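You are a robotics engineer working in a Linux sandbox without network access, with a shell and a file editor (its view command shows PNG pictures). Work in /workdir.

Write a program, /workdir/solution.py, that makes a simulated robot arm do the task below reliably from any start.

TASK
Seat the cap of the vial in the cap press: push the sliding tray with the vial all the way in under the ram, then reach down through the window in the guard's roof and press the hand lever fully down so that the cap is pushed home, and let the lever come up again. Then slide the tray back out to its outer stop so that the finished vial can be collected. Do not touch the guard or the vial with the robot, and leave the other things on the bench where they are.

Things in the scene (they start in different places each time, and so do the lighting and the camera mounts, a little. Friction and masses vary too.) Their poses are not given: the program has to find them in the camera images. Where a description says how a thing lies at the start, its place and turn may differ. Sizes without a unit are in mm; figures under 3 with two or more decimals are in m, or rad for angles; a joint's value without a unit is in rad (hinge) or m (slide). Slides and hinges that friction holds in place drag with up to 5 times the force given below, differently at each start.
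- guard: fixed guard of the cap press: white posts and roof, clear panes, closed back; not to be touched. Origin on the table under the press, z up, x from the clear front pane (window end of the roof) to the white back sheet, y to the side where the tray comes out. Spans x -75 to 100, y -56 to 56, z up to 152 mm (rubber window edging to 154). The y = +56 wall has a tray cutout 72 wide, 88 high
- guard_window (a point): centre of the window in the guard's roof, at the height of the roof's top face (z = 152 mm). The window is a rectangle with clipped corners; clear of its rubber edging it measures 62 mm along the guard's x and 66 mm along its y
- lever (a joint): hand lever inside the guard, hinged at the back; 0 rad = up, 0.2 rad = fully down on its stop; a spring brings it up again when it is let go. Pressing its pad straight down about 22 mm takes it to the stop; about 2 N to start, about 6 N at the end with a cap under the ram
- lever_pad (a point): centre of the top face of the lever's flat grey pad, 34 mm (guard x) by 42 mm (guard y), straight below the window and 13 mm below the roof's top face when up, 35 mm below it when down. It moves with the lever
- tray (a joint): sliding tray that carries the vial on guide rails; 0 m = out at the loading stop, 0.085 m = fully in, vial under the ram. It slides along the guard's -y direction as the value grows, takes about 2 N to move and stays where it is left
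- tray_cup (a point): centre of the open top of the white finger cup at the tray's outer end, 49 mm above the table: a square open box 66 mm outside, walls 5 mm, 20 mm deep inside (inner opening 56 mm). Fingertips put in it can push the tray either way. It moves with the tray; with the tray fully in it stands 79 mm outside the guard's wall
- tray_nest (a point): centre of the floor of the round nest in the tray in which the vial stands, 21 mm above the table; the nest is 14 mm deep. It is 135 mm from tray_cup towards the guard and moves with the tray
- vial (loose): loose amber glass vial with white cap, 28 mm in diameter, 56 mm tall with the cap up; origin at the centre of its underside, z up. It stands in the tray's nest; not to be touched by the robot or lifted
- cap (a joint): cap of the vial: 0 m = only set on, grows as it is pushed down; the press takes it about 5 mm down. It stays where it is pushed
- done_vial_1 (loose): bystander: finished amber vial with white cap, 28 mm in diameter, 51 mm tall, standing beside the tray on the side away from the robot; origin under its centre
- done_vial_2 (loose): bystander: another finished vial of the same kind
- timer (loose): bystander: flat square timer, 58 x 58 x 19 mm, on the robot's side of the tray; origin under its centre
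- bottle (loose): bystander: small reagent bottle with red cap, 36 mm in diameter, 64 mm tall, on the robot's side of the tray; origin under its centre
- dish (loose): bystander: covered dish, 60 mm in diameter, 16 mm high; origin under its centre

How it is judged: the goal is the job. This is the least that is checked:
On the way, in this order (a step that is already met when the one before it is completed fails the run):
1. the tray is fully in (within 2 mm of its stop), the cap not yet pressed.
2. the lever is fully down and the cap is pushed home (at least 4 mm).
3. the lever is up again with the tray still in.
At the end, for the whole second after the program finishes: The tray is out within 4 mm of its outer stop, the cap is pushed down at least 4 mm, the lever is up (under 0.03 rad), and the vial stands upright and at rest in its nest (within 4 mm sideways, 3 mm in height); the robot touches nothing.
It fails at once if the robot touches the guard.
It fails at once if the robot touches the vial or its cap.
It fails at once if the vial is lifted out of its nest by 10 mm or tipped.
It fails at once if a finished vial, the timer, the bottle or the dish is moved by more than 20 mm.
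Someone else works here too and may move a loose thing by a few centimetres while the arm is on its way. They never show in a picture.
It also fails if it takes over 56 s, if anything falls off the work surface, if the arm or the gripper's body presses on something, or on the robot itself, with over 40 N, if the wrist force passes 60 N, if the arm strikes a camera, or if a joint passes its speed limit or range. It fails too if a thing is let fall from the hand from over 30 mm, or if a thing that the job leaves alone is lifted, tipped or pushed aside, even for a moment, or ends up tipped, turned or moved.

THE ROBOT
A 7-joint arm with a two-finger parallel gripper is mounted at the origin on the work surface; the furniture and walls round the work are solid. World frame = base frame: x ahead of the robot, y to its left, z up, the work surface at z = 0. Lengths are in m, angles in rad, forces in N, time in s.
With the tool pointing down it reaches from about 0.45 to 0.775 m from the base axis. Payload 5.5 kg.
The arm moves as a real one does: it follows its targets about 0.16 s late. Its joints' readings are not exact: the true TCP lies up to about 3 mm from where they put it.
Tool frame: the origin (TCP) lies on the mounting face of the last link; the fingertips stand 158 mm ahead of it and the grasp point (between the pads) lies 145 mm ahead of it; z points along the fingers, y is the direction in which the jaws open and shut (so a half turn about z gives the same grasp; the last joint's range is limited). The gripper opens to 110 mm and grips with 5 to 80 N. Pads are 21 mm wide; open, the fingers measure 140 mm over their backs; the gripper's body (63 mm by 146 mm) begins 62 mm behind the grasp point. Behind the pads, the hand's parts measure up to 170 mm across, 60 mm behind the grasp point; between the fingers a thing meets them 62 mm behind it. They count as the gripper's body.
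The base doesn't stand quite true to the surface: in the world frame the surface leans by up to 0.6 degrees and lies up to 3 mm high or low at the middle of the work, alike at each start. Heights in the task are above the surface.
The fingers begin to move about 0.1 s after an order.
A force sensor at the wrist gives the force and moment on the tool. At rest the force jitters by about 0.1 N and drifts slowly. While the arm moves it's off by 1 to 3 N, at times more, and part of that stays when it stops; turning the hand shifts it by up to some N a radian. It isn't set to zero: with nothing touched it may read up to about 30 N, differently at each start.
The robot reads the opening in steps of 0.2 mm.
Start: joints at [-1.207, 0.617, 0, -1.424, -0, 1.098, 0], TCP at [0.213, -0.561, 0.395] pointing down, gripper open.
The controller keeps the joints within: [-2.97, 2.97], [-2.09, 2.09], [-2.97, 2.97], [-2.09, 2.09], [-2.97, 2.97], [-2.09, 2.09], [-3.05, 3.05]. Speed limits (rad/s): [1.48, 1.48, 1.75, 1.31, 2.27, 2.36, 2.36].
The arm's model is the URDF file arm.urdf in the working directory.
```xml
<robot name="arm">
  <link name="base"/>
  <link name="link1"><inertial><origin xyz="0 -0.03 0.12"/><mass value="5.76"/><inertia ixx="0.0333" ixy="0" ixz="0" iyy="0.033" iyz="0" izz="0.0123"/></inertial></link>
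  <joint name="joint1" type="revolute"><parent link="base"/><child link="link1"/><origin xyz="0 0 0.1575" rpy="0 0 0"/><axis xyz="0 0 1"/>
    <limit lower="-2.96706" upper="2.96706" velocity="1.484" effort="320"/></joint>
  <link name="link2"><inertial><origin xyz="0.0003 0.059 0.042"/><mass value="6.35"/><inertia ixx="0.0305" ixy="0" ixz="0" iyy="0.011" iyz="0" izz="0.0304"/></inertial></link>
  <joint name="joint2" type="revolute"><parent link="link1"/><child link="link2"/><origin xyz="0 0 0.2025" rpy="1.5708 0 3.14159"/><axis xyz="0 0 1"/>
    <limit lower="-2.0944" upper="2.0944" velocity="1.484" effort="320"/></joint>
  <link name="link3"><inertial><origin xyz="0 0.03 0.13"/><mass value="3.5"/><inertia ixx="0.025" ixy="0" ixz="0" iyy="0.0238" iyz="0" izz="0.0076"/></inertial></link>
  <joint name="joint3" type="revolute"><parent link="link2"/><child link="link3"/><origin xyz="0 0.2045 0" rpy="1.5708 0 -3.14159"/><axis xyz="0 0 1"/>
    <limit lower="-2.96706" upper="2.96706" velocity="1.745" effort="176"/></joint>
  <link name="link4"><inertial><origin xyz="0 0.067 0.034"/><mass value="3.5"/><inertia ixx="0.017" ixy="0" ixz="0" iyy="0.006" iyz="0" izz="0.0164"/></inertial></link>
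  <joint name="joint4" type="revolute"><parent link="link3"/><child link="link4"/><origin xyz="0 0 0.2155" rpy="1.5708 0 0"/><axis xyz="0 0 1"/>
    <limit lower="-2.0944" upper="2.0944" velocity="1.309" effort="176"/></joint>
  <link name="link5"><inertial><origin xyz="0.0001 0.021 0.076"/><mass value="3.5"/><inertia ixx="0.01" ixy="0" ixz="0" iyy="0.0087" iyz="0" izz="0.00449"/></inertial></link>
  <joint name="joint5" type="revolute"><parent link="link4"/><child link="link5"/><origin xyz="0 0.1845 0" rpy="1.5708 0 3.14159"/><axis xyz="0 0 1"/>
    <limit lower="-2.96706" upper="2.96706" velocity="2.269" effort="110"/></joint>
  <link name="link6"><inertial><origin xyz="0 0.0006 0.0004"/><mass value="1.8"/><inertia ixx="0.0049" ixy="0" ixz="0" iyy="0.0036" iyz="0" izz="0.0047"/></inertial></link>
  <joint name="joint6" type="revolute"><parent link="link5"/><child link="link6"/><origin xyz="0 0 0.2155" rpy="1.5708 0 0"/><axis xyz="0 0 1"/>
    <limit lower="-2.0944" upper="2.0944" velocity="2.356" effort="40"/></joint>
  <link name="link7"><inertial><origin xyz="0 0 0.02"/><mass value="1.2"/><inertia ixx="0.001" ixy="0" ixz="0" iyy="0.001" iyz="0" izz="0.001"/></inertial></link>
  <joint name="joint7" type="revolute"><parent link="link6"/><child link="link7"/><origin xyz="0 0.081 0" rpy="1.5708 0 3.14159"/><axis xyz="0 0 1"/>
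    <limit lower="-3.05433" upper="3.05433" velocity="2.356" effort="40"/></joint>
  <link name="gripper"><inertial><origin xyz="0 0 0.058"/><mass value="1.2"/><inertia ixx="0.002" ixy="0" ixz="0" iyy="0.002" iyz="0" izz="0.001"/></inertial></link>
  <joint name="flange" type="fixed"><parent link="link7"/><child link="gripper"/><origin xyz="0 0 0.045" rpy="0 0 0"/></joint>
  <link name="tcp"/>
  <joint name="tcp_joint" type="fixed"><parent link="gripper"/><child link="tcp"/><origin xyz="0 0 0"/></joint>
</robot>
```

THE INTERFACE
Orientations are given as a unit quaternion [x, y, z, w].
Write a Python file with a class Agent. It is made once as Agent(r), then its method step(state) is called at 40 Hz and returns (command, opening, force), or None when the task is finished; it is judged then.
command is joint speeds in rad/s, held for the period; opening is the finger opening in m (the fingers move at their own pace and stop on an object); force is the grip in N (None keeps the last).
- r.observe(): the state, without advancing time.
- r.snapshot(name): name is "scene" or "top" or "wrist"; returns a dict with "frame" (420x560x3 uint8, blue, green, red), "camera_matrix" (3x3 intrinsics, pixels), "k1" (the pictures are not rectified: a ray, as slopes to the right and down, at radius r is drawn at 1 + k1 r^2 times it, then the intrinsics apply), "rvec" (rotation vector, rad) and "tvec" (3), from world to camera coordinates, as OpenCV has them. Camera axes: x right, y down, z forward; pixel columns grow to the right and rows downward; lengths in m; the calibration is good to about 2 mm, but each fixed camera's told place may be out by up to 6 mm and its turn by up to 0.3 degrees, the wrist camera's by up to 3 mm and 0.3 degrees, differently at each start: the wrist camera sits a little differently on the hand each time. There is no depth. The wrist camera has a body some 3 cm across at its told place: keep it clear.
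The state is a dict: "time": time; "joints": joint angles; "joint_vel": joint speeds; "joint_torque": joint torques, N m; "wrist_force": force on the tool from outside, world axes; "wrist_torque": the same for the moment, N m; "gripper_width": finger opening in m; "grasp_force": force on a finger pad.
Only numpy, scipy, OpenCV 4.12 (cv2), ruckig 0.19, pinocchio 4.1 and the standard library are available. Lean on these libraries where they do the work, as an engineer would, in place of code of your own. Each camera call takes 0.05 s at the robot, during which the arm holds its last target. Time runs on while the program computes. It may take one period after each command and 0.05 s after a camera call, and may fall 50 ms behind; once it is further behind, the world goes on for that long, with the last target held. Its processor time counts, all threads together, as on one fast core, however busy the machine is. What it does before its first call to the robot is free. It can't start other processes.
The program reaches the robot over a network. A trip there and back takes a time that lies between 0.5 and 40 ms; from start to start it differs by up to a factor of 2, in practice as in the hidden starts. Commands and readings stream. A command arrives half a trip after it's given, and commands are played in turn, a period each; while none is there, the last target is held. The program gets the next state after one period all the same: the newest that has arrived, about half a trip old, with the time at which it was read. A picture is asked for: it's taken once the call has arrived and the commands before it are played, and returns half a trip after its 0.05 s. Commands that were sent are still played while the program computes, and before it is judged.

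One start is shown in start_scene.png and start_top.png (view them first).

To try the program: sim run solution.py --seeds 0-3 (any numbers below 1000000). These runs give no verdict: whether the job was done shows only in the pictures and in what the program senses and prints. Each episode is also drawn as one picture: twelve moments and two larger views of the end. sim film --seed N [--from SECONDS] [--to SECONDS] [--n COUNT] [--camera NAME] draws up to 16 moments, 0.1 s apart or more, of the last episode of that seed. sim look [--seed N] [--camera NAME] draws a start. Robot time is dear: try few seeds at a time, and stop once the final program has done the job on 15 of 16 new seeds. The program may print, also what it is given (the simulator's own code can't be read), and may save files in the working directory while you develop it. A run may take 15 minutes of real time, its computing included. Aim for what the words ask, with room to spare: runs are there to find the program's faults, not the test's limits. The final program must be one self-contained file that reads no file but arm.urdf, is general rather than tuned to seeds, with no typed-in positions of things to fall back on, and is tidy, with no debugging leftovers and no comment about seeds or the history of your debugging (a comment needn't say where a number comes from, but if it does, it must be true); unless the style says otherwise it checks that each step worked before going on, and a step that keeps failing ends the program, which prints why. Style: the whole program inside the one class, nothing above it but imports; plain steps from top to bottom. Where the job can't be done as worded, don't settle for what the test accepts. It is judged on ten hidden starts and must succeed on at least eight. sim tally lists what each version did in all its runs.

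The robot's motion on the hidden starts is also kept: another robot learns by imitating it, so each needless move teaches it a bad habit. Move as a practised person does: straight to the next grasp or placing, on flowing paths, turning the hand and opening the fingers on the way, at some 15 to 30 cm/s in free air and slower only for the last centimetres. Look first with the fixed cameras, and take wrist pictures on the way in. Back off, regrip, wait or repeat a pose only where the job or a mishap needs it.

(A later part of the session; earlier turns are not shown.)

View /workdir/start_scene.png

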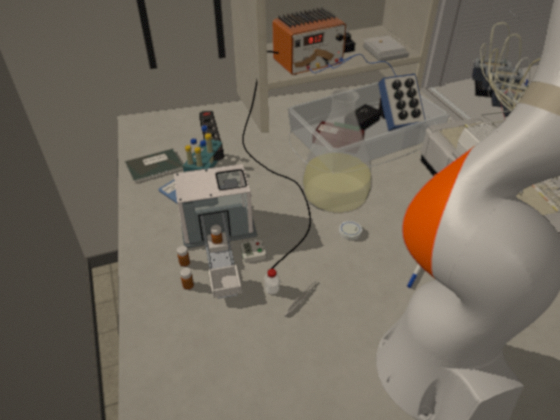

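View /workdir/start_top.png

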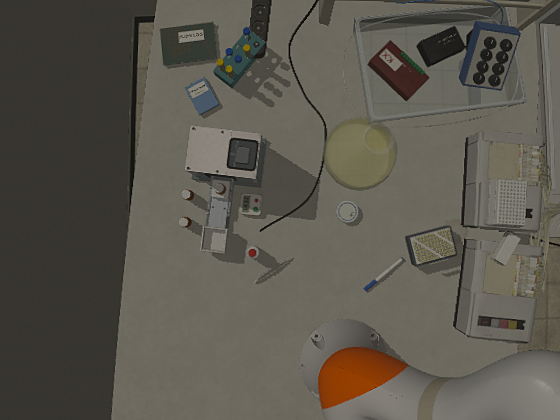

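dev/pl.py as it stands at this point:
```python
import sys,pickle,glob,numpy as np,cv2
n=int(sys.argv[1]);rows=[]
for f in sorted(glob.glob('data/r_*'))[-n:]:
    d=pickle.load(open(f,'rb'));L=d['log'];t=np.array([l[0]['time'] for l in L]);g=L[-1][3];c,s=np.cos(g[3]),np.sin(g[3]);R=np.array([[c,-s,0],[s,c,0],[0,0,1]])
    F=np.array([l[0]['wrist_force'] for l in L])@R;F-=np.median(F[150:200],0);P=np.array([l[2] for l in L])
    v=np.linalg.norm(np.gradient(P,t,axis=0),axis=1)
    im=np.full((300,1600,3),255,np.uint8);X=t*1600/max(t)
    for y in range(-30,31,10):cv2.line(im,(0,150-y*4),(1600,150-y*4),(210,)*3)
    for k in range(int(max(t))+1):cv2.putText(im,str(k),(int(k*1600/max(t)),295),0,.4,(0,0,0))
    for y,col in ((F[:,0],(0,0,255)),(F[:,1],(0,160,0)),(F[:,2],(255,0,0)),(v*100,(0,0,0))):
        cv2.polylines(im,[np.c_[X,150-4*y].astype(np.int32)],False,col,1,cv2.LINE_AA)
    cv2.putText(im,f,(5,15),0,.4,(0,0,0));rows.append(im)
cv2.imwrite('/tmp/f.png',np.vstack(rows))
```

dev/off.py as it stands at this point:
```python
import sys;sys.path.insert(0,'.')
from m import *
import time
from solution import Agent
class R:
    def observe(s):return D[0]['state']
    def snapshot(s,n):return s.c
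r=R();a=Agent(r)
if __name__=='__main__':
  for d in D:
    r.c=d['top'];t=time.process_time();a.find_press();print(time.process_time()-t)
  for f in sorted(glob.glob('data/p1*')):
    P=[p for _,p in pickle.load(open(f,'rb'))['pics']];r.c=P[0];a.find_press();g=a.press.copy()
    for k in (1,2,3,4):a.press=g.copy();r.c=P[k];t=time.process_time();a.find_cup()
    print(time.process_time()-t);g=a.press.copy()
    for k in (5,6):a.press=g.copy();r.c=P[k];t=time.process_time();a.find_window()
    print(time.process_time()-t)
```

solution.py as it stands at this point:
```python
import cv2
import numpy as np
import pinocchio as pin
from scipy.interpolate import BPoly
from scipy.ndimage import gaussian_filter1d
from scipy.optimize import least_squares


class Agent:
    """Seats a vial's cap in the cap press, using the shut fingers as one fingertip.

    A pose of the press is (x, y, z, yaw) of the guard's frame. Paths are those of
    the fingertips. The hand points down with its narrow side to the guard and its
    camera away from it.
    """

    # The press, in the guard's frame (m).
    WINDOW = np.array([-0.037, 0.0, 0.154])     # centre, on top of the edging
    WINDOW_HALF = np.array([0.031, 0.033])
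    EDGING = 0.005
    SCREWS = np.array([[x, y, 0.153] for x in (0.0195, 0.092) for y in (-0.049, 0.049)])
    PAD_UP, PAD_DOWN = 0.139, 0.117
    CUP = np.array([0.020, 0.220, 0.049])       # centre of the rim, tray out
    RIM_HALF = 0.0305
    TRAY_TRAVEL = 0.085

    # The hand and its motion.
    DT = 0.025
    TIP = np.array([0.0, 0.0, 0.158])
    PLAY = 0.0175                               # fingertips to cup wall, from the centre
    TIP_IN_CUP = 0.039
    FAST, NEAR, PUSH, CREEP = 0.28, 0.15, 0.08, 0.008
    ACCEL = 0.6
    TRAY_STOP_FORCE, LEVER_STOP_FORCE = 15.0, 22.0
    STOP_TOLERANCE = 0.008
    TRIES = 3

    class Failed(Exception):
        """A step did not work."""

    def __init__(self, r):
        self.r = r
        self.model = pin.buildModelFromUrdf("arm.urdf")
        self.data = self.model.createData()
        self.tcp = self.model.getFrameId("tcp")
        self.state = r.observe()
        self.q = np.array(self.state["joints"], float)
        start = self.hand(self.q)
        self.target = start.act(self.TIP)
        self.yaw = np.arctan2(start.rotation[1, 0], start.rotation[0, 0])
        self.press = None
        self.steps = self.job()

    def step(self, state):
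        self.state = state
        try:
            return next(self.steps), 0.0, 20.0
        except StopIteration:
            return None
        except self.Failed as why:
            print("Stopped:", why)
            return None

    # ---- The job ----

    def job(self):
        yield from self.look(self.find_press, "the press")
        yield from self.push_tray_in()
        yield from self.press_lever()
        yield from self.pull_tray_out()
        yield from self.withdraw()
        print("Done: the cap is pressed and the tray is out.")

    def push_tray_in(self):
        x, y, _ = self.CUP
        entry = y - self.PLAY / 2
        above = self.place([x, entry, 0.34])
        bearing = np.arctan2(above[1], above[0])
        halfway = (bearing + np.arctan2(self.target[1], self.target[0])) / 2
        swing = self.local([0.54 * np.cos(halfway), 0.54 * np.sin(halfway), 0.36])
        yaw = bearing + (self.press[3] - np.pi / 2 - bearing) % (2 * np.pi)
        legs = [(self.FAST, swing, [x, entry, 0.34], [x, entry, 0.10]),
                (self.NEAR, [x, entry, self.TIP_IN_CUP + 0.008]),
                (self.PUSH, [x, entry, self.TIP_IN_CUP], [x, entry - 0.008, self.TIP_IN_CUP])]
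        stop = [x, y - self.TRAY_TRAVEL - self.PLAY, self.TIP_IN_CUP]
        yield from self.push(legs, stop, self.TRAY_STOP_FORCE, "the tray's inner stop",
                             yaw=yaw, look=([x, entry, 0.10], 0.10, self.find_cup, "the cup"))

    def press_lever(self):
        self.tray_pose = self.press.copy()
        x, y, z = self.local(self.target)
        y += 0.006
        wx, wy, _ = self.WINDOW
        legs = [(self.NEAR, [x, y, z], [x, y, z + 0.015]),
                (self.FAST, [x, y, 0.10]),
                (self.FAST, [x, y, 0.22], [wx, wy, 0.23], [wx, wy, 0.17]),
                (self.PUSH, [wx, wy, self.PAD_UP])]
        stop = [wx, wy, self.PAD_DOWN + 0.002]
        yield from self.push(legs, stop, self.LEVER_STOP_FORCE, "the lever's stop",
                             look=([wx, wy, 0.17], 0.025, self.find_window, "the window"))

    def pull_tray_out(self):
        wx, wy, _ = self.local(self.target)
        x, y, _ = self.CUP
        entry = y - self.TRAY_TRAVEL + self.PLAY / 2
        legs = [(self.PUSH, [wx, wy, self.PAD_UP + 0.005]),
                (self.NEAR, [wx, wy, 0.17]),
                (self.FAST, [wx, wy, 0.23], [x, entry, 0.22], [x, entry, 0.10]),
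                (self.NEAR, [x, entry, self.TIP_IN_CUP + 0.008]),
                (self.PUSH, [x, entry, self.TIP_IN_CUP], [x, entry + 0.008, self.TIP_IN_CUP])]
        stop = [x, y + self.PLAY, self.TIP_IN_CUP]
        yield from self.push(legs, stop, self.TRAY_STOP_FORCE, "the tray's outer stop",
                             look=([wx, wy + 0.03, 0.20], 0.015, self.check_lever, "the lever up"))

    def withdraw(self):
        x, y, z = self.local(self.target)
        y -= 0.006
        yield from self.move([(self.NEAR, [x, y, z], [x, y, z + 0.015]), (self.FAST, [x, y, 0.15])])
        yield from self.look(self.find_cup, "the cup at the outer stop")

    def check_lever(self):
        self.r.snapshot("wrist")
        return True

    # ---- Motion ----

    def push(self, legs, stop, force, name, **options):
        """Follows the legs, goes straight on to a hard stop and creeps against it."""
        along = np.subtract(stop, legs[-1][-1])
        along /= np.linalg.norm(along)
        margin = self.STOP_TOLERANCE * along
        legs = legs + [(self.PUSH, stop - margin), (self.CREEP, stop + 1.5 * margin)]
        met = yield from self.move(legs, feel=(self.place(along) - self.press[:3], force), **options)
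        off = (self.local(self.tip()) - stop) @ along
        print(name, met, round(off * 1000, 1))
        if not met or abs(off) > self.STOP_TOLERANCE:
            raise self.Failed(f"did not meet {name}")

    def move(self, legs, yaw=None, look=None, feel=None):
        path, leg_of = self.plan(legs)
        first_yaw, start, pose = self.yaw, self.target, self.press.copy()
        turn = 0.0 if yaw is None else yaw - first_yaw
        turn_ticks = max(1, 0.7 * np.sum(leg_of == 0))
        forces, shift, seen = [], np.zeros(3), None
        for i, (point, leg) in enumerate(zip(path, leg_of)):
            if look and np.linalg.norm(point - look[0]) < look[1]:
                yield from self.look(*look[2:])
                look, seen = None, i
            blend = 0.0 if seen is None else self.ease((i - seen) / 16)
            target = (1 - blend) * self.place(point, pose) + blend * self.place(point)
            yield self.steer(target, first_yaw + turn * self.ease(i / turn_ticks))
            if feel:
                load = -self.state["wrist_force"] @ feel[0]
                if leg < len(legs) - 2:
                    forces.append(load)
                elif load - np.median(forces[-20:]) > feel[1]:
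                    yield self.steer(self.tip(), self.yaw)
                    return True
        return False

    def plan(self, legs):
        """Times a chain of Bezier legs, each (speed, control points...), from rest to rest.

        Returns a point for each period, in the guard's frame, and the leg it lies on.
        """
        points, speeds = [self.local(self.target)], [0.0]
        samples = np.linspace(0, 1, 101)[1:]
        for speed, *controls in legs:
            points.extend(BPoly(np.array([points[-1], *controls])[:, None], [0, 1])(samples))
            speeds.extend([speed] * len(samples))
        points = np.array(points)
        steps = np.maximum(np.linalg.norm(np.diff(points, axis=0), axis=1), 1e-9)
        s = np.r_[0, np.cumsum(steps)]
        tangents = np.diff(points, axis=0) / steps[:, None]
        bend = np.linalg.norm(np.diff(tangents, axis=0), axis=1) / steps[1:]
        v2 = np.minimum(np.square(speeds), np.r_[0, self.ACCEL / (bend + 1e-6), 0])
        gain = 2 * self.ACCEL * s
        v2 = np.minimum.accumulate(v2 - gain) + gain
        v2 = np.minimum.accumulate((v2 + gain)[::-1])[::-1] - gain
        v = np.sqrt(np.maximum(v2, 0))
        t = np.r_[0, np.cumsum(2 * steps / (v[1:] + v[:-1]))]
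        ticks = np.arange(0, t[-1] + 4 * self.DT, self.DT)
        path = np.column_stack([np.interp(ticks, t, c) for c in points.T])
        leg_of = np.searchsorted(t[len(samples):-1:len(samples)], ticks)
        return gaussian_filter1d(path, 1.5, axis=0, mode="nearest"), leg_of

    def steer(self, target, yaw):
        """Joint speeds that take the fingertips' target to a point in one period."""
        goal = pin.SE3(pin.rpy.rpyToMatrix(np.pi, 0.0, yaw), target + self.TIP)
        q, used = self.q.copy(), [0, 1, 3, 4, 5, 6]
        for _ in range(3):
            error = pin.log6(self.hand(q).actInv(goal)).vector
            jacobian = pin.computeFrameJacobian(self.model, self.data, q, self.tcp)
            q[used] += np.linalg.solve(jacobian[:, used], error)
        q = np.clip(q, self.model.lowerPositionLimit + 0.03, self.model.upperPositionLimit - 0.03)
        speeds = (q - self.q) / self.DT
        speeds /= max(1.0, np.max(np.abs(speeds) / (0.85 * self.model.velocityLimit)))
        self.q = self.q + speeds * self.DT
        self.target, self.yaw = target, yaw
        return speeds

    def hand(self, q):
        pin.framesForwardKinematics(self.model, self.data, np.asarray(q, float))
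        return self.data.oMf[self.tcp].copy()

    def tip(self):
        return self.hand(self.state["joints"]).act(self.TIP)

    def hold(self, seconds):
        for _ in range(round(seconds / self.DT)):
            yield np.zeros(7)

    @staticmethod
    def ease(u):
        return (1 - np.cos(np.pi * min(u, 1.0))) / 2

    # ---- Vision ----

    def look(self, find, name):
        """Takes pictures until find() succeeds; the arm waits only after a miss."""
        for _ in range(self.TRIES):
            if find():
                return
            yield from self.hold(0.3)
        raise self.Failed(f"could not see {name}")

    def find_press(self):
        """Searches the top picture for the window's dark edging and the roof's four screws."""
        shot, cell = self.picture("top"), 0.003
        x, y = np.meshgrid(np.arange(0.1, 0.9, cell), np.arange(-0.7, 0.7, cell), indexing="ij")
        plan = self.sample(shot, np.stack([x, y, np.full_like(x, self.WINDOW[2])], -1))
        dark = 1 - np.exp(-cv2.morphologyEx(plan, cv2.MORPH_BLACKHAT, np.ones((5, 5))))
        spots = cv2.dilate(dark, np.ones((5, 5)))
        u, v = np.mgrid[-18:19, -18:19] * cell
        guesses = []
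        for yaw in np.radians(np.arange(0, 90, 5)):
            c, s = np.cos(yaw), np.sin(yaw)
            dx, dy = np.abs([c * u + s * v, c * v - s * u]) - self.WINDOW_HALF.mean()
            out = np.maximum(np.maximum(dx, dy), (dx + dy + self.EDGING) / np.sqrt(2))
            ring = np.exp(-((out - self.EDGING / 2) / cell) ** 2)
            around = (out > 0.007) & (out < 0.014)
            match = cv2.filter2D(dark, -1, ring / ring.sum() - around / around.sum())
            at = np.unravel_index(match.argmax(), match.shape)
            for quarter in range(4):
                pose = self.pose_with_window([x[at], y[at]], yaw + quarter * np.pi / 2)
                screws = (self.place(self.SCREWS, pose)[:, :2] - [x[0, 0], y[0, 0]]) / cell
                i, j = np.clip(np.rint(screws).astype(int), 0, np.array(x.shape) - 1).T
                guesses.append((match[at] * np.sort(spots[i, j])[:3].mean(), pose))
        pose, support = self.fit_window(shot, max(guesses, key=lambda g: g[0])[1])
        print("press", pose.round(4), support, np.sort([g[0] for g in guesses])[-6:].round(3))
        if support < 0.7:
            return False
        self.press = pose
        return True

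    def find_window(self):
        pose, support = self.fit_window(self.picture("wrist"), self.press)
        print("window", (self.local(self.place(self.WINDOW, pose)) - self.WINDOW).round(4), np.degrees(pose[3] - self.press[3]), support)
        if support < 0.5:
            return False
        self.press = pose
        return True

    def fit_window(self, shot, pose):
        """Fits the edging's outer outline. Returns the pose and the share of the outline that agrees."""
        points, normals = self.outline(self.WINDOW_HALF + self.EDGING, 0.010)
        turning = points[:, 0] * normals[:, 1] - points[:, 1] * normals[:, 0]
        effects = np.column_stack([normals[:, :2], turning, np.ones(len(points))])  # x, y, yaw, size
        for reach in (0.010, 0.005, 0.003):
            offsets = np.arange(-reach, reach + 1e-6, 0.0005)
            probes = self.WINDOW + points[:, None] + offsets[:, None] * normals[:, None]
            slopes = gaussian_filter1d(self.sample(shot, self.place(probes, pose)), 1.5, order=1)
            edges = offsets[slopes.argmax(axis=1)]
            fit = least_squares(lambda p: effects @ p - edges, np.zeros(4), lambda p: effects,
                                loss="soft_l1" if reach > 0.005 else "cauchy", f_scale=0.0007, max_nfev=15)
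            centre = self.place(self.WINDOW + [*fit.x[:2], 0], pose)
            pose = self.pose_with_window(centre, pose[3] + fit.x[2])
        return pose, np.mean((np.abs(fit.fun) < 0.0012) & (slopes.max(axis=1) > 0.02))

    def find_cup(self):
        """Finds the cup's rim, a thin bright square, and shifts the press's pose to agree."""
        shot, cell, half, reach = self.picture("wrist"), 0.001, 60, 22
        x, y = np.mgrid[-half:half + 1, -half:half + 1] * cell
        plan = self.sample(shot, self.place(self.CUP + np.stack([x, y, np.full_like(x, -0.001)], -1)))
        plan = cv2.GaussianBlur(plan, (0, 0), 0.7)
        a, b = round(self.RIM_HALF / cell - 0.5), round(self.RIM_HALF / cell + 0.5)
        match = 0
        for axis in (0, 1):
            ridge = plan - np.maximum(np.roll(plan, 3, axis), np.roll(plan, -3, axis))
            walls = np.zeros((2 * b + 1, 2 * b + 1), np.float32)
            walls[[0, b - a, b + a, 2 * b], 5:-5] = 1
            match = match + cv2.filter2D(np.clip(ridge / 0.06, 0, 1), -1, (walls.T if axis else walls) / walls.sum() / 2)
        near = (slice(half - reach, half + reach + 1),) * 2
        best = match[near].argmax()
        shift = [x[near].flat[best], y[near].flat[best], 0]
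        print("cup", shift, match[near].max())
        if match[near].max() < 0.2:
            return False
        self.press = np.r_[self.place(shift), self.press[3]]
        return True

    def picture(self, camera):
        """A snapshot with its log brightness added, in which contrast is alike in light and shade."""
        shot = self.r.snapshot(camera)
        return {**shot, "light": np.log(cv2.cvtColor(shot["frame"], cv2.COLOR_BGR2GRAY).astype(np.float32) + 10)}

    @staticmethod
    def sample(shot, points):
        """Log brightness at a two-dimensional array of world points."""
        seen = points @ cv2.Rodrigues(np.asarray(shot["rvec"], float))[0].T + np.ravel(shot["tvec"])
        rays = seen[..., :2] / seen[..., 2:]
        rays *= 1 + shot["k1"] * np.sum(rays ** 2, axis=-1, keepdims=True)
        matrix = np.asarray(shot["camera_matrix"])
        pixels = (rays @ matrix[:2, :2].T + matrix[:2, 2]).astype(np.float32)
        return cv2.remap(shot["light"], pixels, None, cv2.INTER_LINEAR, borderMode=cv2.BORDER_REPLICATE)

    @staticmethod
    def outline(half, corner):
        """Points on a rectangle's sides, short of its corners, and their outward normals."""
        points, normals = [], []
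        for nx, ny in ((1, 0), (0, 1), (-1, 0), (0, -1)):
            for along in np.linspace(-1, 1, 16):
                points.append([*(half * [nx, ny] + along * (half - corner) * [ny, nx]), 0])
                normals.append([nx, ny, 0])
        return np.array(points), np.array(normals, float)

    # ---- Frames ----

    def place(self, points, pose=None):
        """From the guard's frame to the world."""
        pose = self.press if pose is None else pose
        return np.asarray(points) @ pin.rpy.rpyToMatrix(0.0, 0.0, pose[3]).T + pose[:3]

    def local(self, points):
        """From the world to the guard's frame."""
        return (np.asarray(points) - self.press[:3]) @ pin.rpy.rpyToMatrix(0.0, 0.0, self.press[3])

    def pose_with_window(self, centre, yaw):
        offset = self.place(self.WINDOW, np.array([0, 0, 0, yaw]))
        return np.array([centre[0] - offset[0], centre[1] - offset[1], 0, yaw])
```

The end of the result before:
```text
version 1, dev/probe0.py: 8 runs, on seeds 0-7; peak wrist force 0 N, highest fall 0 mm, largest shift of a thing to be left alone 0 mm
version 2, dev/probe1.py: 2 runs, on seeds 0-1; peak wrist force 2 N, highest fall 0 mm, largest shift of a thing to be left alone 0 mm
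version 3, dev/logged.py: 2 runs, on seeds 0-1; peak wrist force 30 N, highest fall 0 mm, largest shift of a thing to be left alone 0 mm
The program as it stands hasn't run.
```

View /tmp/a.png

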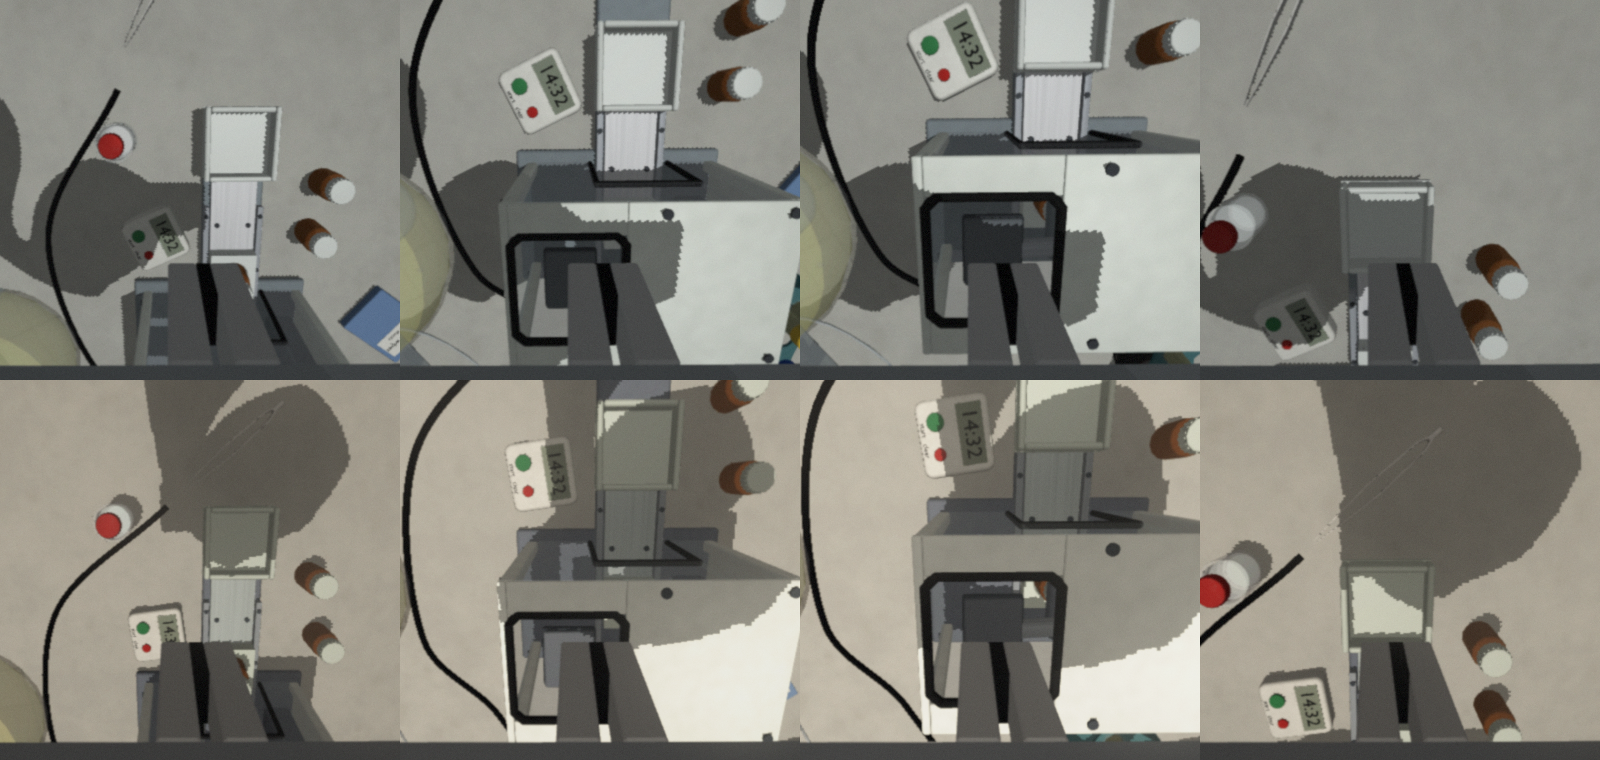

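```bash
cd /workdir; python3 - <<'E'
s=open('solution.py').read()
a=s.index('    # ---- The job ----');b=s.index('    def plan(self, legs)')
s=s[:a]+'''    # ---- The job ----

    def job(self):
        yield from self.look(self.find_press, "the press")
        yield from self.push_tray_in()
        pose_by_cup = self.press
        yield from self.press_lever()
        self.press = pose_by_cup
        yield from self.pull_tray_out()
        yield from self.withdraw()
        print("Done: the cap is pressed and the tray is out.")

    def push_tray_in(self):
        """Swings high round the base, dips into the cup and pushes the tray to its inner stop."""
        x, y, _ = self.CUP
        entry = y - 0.004
        above = self.place([x, entry, 0])
        bearing = np.arctan2(above[1], above[0])
        halfway = (bearing + np.arctan2(self.target[1], self.target[0])) / 2
        swing = self.local([0.54 * np.cos(halfway), 0.54 * np.sin(halfway), 0.36])
        yaw = bearing + (self.press[3] - np.pi / 2 - bearing) % (2 * np.pi)
        legs = [(self.SWING, swing, [x, entry, 0.34], [x, entry, 0.10]), *self.dip(entry, -1)]
        stop = [x, y - self.TRAY_TRAVEL - self.PLAY, self.TIP_IN_CUP]
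        yield from self.push(legs, stop, self.TRAY_STOP_FORCE, "the tray's inner stop", yaw=yaw,
                             look=([x, entry, 0.10], 0.10, self.find_cup, "the cup"))

    def press_lever(self):
        """Arcs from the cup over the roof, down through the window and onto the lever's stop."""
        rise = self.leave_cup(+1, 0.10)
        x, y, _ = rise[-1][-1]
        wx, wy, _ = self.WINDOW
        legs = [*rise,
                (self.FAST, [x, y, 0.22], [wx, wy, 0.23], [wx, wy, 0.17]),
                (self.PUSH, [wx, wy, self.PAD_UP])]
        stop = [wx - self.PAD_SWING, wy, self.PAD_DOWN + self.PAD_TILT_RISE]
        yield from self.push(legs, stop, self.LEVER_STOP_FORCE, "the lever's stop",
                             look=([wx, wy, 0.17], 0.010, self.find_window, "the window"))

    def pull_tray_out(self):
        """Lets the lever up, arcs back into the cup and pushes the tray to its outer stop."""
        wx, wy, _ = self.local(self.target) + [self.PAD_SWING, 0, 0]
        x, y, _ = self.CUP
        entry = y - self.TRAY_TRAVEL + 0.004
        legs = [(self.PUSH, [wx, wy, self.PAD_UP]),
                (self.NEAR, [wx, wy, 0.17]),
                (self.FAST, [wx, wy, 0.23], [x, entry, 0.22], [x, entry, 0.10]),
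                *self.dip(entry, +1)]
        stop = [x, y + self.PLAY, self.TIP_IN_CUP]
        yield from self.push(legs, stop, self.TRAY_STOP_FORCE, "the tray's outer stop",
                             look=([wx, wy + 0.03, 0.20], 0.020, self.lever_is_up, "the lever up"))

    def withdraw(self):
        yield from self.move(self.leave_cup(-1, 0.16))
        yield from self.look(self.tray_is_out, "the tray at its outer stop")

    def dip(self, y, way):
        """Legs that go down into the cup and turn along the guard's y (way = +1 or -1)."""
        x, z = self.CUP[0], self.TIP_IN_CUP
        return [(self.NEAR, [x, y, z + 0.008]), (self.PUSH, [x, y, z], [x, y + way * 0.008, z])]

    def leave_cup(self, way, height):
        """Legs that come off the cup's wall (way = +1 or -1 along the guard's y) and rise."""
        x, y, z = self.local(self.target) + [0, way * 0.006, 0]
        return [(self.NEAR, [x, y, z], [x, y, z + 0.015]), (self.FAST, [x, y, height])]

    # ---- Motion ----

    def push(self, legs, stop, force, name, yaw=None, look=None):
        """Follows the legs, goes straight on towards a hard stop and creeps until it is felt."""
        along = np.subtract(stop, legs[-1][-1])
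        along /= np.linalg.norm(along)
        margin = self.STOP_TOLERANCE * along
        creep = (self.CREEP, stop + 2 * margin)
        legs = [*legs, (self.PUSH, stop - margin), creep]
        free = []
        for _ in range(self.TRIES):
            for speeds, leg in self.follow(legs, yaw, look):
                yield speeds
                reading = self.local(self.press[:3] + self.state["wrist_force"])
                if leg < len(legs) - 2:
                    free.append(reading)
                    continue
                load = reading - np.median(free[-12:], axis=0)
                if -load @ along > force or np.linalg.norm(load) > self.JAM_FORCE:
                    break
            else:
                raise self.Failed(f"felt nothing at {name}")
            yield self.steer(self.tip(), self.yaw)
            here = self.local(self.target)
            short = (stop - here) @ along
            print(name, round(short * 1000, 1))
            if short < self.STOP_TOLERANCE:
                return
            legs, yaw, look = [(self.CREEP, here - margin / 2), creep], None, None
        raise self.Failed(f"stuck {short * 1000:.0f} mm short of {name}")

    def move(self, legs):
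        for speeds, _ in self.follow(legs):
            yield speeds

    def follow(self, legs, yaw=None, look=None):
        """Yields joint speeds and the leg's number for each period of a path.

        The hand turns to yaw during the first leg. look is (point, distance, find, name):
        a picture is taken that near the point, and the path glides over to the pose it gives.
        """
        path, leg_of = self.plan(legs)
        first_yaw, first_pose, seen = self.yaw, self.press, 0
        turn = 0.0 if yaw is None else yaw - first_yaw
        turn_ticks = 0.7 * np.sum(leg_of == 0)
        for i, (point, leg) in enumerate(zip(path, leg_of)):
            if look and np.linalg.norm(point - look[0]) < look[1]:
                for speeds in self.look(*look[2:]):
                    yield speeds, leg
                look, seen = None, i
            blend = self.ease((i - seen) * self.DT / 0.35)
            target = (1 - blend) * self.place(point, first_pose) + blend * self.place(point)
            yield self.steer(target, first_yaw + turn * self.ease(i / turn_ticks)), leg

'''+s[b:]
s=s.replace('''    FAST, NEAR, PUSH, CREEP = 0.28, 0.15, 0.08, 0.008''','''    SWING, FAST, NEAR, PUSH, CREEP = 0.28, 0.23, 0.15, 0.08, 0.012''')
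s=s.replace("TRAY_STOP_FORCE, LEVER_STOP_FORCE = 15.0, 22.0","TRAY_STOP_FORCE, LEVER_STOP_FORCE, JAM_FORCE = 16.0, 20.0, 30.0")
s=s.replace("STOP_TOLERANCE = 0.008","STOP_TOLERANCE = 0.007")
s=s.replace("CUP = np.array([0.020,","CUP = np.array([0.019,")
s=s.replace("    PAD_UP, PAD_DOWN = 0.139, 0.117\n","    PAD_UP, PAD_DOWN = 0.139, 0.117\n    PAD_SWING, PAD_TILT_RISE = 0.004, 0.002\n")
s=s.replace("    def find_cup(self):",'''    def lever_is_up(self):
        self.r.snapshot("wrist")
        return True

    def tray_is_out(self):
        return self.find_cup()

    def find_cup(self):''')
open('solution.py','w').write(s)
E
cat solution.py dev/wrap.txt > dev/logged.py; sim run dev/logged.py --seeds 2-7;python3 dev/pl.py 6
```

View /tmp/f.png

```text
seed 2: ran (16.63 s, 0.07 s of it while the program computed)
  peaks (forces smoothed over 0.04 s; joint_speed as a share of its limit): {'wrist_N': 25.69, 'joint_speed': 0.6}
  printed:
    press [0.5791 0.2417 0.     1.0019] 1.0 [0.096 0.117 0.15  0.18  0.239 0.242]
    cup [np.float64(-0.001), np.float64(0.003), 0] 0.780452
    the tray's inner stop 0.3
    window [-0.0024 -0.001   0.    ] -0.04886607478096394 0.75
    the lever's stop 1.4
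    the tray's outer stop -0.0
    cup [np.float64(-0.001), np.float64(-0.001), 0] 0.8016355
    Done: the cap is pressed and the tray is out.
    /workdir/data/r_1799219311310.pkl
seed 3: ran (16.67 s, 0.11 s of it while the program computed)
  peaks (forces smoothed over 0.04 s; joint_speed as a share of its limit): {'wrist_N': 27.43, 'joint_speed': 0.67}
  printed:
    press [0.553  0.3117 0.     1.3284] 1.0 [0.1   0.138 0.154 0.157 0.221 0.254]
    cup [np.float64(0.007), np.float64(0.002), 0] 0.57353187
    the tray's inner stop -0.9
    window [-0.0026 -0.0005  0.    ] 0.19057169967943002 0.734375
    the lever's stop 1.7
    the tray's outer stop 1.2
    cup [np.float64(-0.002), np.float64(0.0), 0] 0.6221628
    Done: the cap is pressed and the tray is out.
    /workdir/data/r_1799219309887.pkl
seed 4: ran (16.69 s, 0.11 s of it while the program computed)
  peaks (forces smoothed over 0.04 s; joint_speed as a share of its limit): {'wrist_N': 25.89, 'joint_speed': 0.59}
  printed:
    press [0.5379 0.2605 0.     0.9902] 1.0 [0.179 0.197 0.2   0.23  0.233 0.285]
    cup [np.float64(0.001), np.float64(-0.003), 0] 0.5767907
    the tray's inner stop -2.2
    window [ 0.0009 -0.0002  0.    ] 0.7404087692693959 0.75
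    the lever's stop 1.6
    the tray's outer stop 2.6
    cup [np.float64(0.0), np.float64(0.0), 0] 0.5612741
    Done: the cap is pressed and the tray is out.
    /workdir/data/r_1799219309920.pkl
seed 5: ran (16.62 s, 0.09 s of it while the program computed)
  peaks (forces smoothed over 0.04 s; joint_speed as a share of its limit): {'wrist_N': 26.56, 'joint_speed': 0.63}
  printed:
    press [0.5627 0.2588 0.     1.1013] 1.0 [0.108 0.127 0.133 0.179 0.186 0.246]
    cup [np.float64(0.001), np.float64(0.003), 0] 0.7213927
    the tray's inner stop -3.6
    window [ 0.0005 -0.0004  0.    ] 0.2673749005582893 0.71875
    the lever's stop 1.6
    the tray's outer stop 3.9
    cup [np.float64(0.0), np.float64(-0.006), 0] 0.44995117
    Done: the cap is pressed and the tray is out.
    /workdir/data/r_1799219310220.pkl
seed 6: ran (16.65 s, 0.09 s of it while the program computed)
  peaks (forces smoothed over 0.04 s; joint_speed as a share of its limit): {'wrist_N': 26.09, 'joint_speed': 0.6}
  printed:
    press [0.5328 0.2582 0.     1.0171] 1.0 [0.091 0.098 0.105 0.106 0.133 0.149]
    cup [np.float64(0.004), np.float64(0.003), 0] 0.51080585
    the tray's inner stop -1.9
    window [-0.0015 -0.0022  0.    ] 0.3365384943775238 0.734375
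    the lever's stop 1.9
    the tray's outer stop 2.2
    cup [np.float64(0.0), np.float64(-0.002), 0] 0.45879823
    Done: the cap is pressed and the tray is out.
    /workdir/data/r_1799219321986.pkl
seed 7: ran (16.32 s, 0.11 s of it while the program computed)
  peaks (forces smoothed over 0.04 s; joint_speed as a share of its limit): {'wrist_N': 25.14, 'joint_speed': 0.83}
  printed:
    press [0.6343 0.1833 0.     1.442 ] 1.0 [0.082 0.089 0.1   0.129 0.216 0.217]
    cup [np.float64(0.001), np.float64(0.001), 0] 0.55965453
    the tray's inner stop -0.5
    window [-0.0029  0.0005  0.    ] -0.13426568567028724 0.765625
    the lever's stop 0.3
    the tray's outer stop 0.8
    cup [np.float64(0.0), np.float64(0.0), 0] 0.57793385
    Done: the cap is pressed and the tray is out.
    /workdir/data/r_1799219322093.pkl
seed 2 drawn, picture: /workdir/pics/film_18_2.png
seed 3 drawn, picture: /workdir/pics/film_18_3.png
seed 4 drawn, picture: /workdir/pics/film_18_4.png
seed 5 drawn, picture: /workdir/pics/film_18_5.png
seed 6 drawn, picture: /workdir/pics/film_18_6.png
seed 7 drawn, picture: /workdir/pics/film_18_7.png
6 run
```

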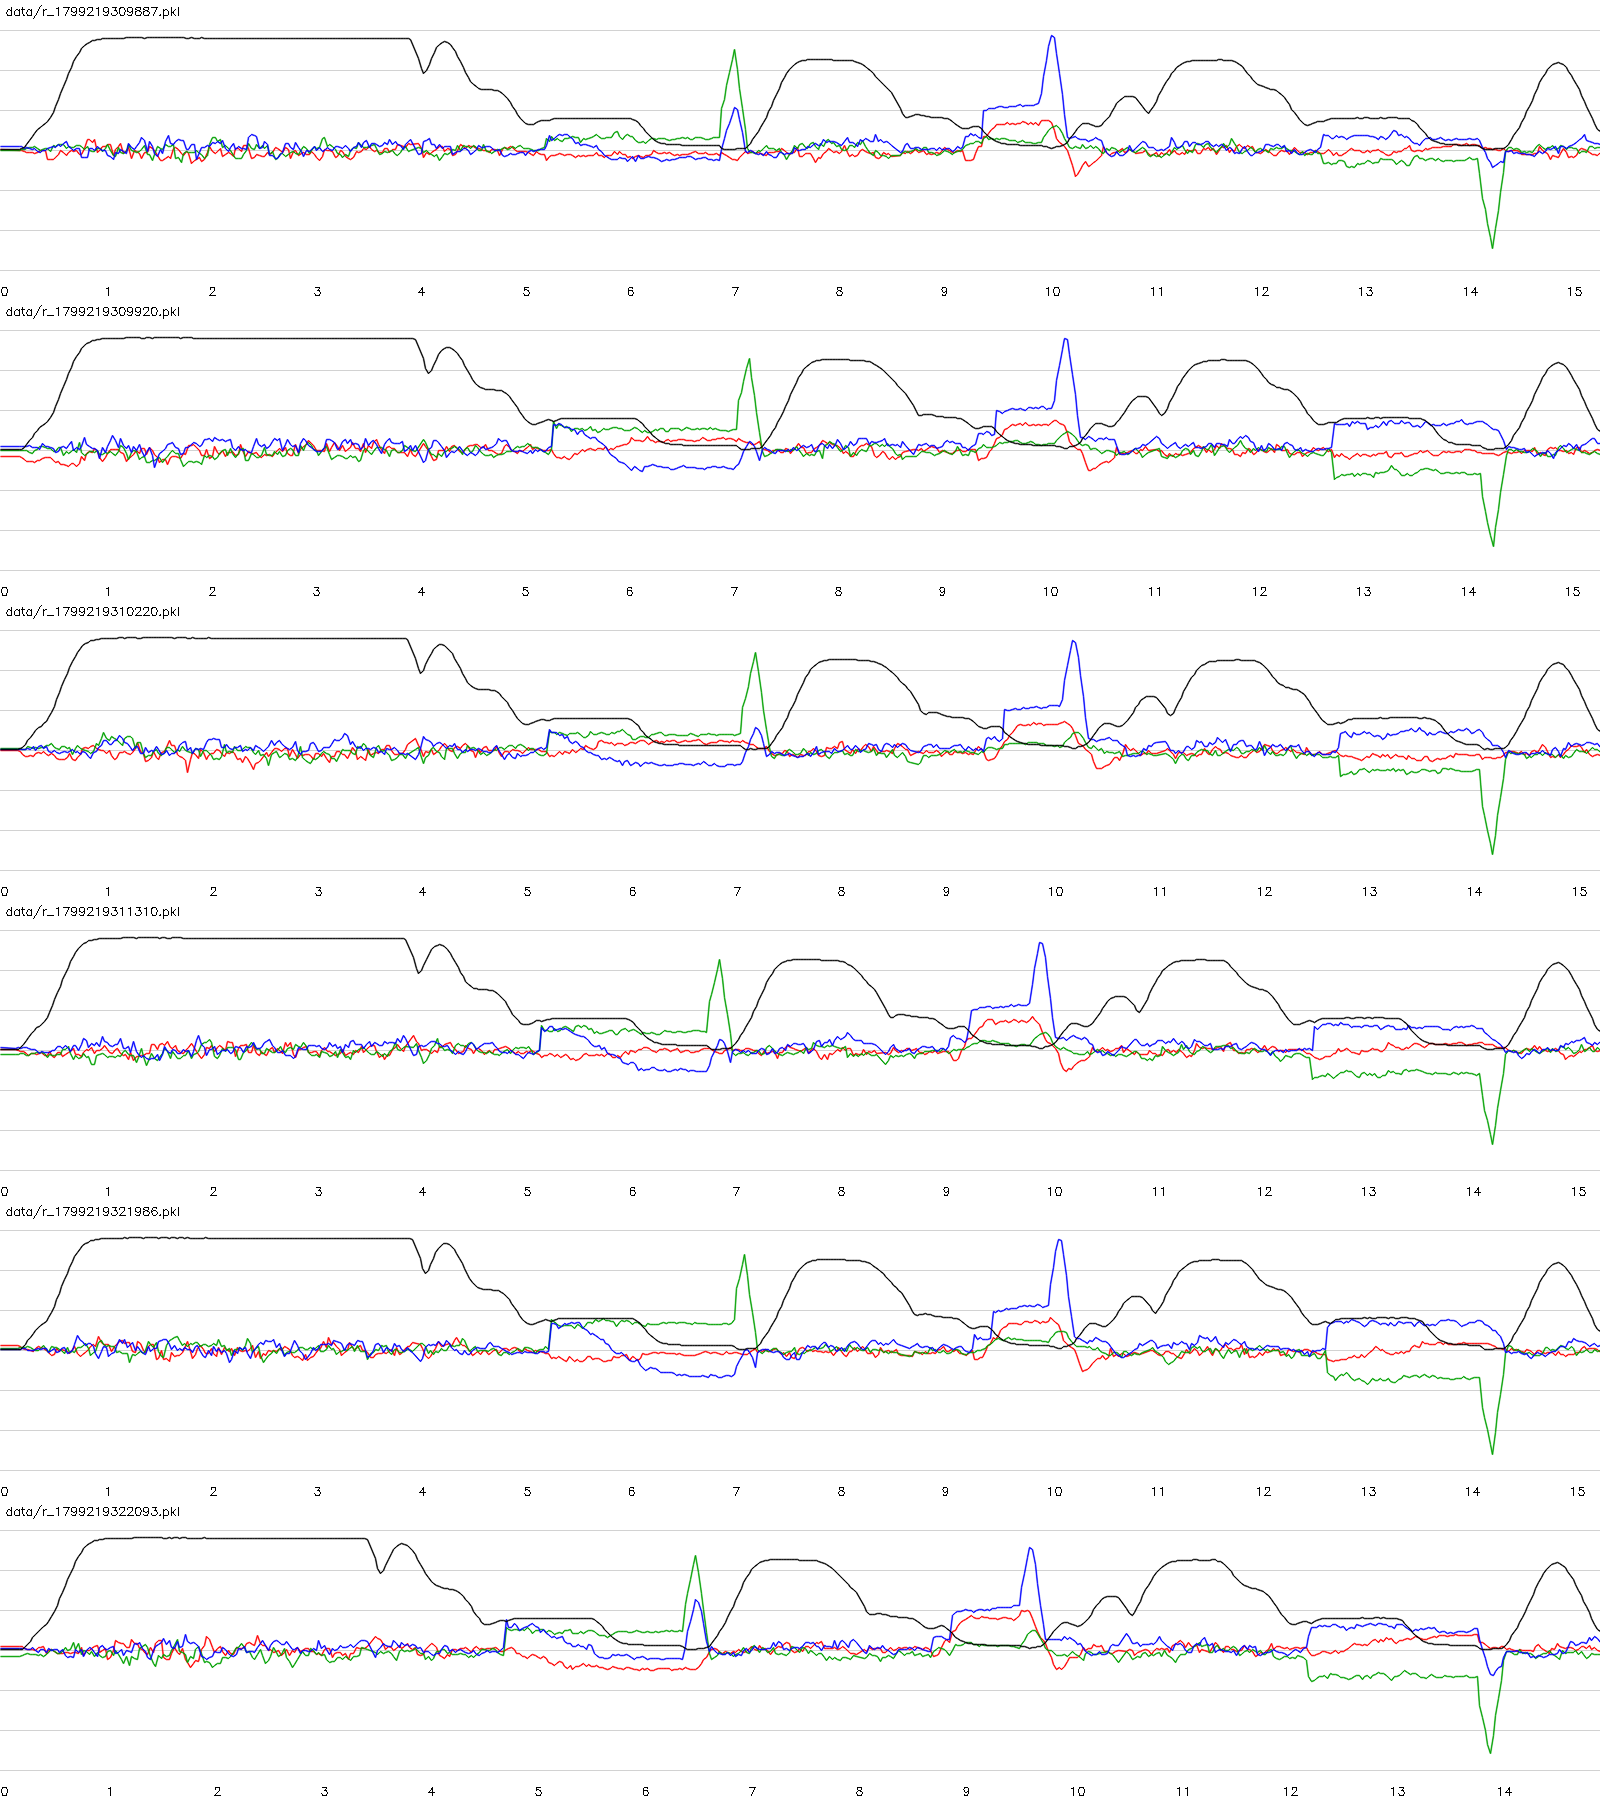

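```bash
cd /workdir; cat > dev/v3.py <<'E'
from off import *
import io,contextlib
def view(c,pose,ctr,h,res):
    X,Y=np.meshgrid(np.arange(-h,h+1)*res,np.arange(h,-h-1,-1)*res)
    r.c=c;im=a.sample(a.picture('w'),a.place(ctr+np.stack([X,Y,0*X],-1),pose))
    return cv2.cvtColor(cv2.normalize(im,None,0,255,cv2.NORM_MINMAX).astype(np.uint8),cv2.COLOR_GRAY2BGR)
cols=[]
for f in sorted(glob.glob('data/r_*'))[-8:]:
    d=pickle.load(open(f,'rb'));P=d['pics'];col=[];print(f)
    for k in (1,4):
        r.c=P[k][2];a.press=P[k][3];a.find_cup();im=view(r.c,a.press,a.CUP,100,.0005)
        for p in ((39,39),(161,39),(39,161),(161,161)):cv2.circle(im,p,2,(0,0,255),-1)
        col.append(im)
    for k in (2,3):
        r.c=P[k][2];a.press=P[k][3];a.find_window();im=view(r.c,a.press,np.array([-.037,0,.139]),100,.0004)
        for p in ((58,48),(142,48),(58,152),(142,152)):cv2.circle(im,p,2,(0,0,255),-1)
        col.append(im)
    cols.append(np.vstack(col))
    Q=np.array([l[0]['joints'] for l in d['log']]);print(abs(Q).max(0),abs(np.array([l[0]['joint_vel'] for l in d['log']])).max(0)/a.model.velocityLimit)
cv2.imwrite('/tmp/a.png',np.hstack(cols))
E
python3 dev/v3.py
```

View /tmp/a.png

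```text
data/r_1799219200403.pkl
cup [np.float64(-0.001), np.float64(0.003), 0] 0.5729979
cup [np.float64(0.0), np.float64(0.0), 0] 0.40700853
window [ 0.0014 -0.0013  0.    ] 0.39144061222114934 0.6875
window [-0.0001  0.0001  0.    ] 0.02403798470823523 0.8125
[1.207  0.9234 0.0013 1.8335 0.0006 1.1121 2.5491] [0.4282 0.2959 0.0081 0.2855 0.0122 0.1988 0.6788]
data/r_1799219201223.pkl
cup [np.float64(-0.008), np.float64(-0.006), 0] 0.43987775
cup [np.float64(0.0), np.float64(0.0), 0] 0.4439835
window [ 0.0005 -0.0005  0.    ] 0.23476958064164355 0.6875
window [-0.0002  0.0002  0.    ] 0.0067392606379125175 0.8125
[1.207  0.8684 0.0009 1.8886 0.0004 1.1037 2.8516] [0.447  0.3192 0.006  0.4177 0.0025 0.2187 0.7655]
data/r_1799219309887.pkl
cup [np.float64(0.007), np.float64(0.002), 0] 0.57353187
cup [np.float64(-0.002), np.float64(0.0), 0] 0.6221628
window [-0.0026 -0.0005  0.    ] 0.19057169967943002 0.734375
window [-0.0027 -0.0006  0.    ] 0.02746518908616388 0.8125
[1.207  0.8695 0.0015 1.9421 0.0007 1.0989 2.6058] [0.4718 0.3464 0.0085 0.3094 0.0034 0.1859 0.6676]
data/r_1799219309920.pkl
cup [np.float64(0.001), np.float64(-0.003), 0] 0.5767907
cup [np.float64(0.0), np.float64(0.0), 0] 0.5612741
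window [ 0.0009 -0.0002  0.    ] 0.7404087692693959 0.75
window [ 0.0006 -0.0002  0.    ] 0.5817732258598735 0.8125
[1.207  0.8572 0.0016 1.9255 0.0008 1.0989 2.2749] [0.4645 0.3246 0.0094 0.3072 0.0035 0.1774 0.5866]
data/r_1799219310220.pkl
cup [np.float64(0.001), np.float64(0.003), 0] 0.7213927
cup [np.float64(0.0), np.float64(-0.006), 0] 0.44995117
window [ 0.0005 -0.0004  0.    ] 0.2673749005582893 0.71875
window [ 0.0003 -0.0005  0.    ] 0.23290040571017076 0.828125
[1.207  0.8645 0.0017 1.9152 0.0008 1.0991 2.4189] [0.4593 0.3204 0.01   0.303  0.0122 0.1834 0.629 ]
data/r_1799219311310.pkl
cup [np.float64(-0.001), np.float64(0.003), 0] 0.780452
cup [np.float64(-0.001), np.float64(-0.001), 0] 0.8016355
window [-0.0024 -0.001   0.    ] -0.04886607478096394 0.75
window [-0.0025 -0.0006  0.    ] 0.1406727543637834 0.8125
[1.207  0.8825 0.0015 1.8914 0.0007 1.1024 2.3241] [0.4497 0.3091 0.0082 0.2985 0.0078 0.1779 0.6015]
data/r_1799219321986.pkl
cup [np.float64(0.004), np.float64(0.003), 0] 0.51080585
cup [np.float64(0.0), np.float64(-0.002), 0] 0.45879823
window [-0.0015 -0.0022  0.    ] 0.3365384943775238 0.734375
window [-0.0018 -0.0021  0.    ] 0.2003436891216944 0.828125
[1.207  0.8456 0.0017 1.9324 0.0008 1.0989 2.3078] [0.4671 0.3343 0.01   0.3079 0.004  0.1814 0.5986]
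data/r_1799219322093.pkl
cup [np.float64(0.001), np.float64(0.001), 0] 0.55965453
cup [np.float64(0.0), np.float64(0.0), 0] 0.57793385
window [-0.0029  0.0005  0.    ] -0.13426568567028724 0.765625
window [-0.0029  0.0005  0.    ] -0.019355514165040395 0.8125
[1.207  0.8567 0.0009 1.9378 0.0005 1.1088 2.9615] [0.4382 0.3294 0.0052 0.4207 0.0025 0.2249 0.835 ]
```

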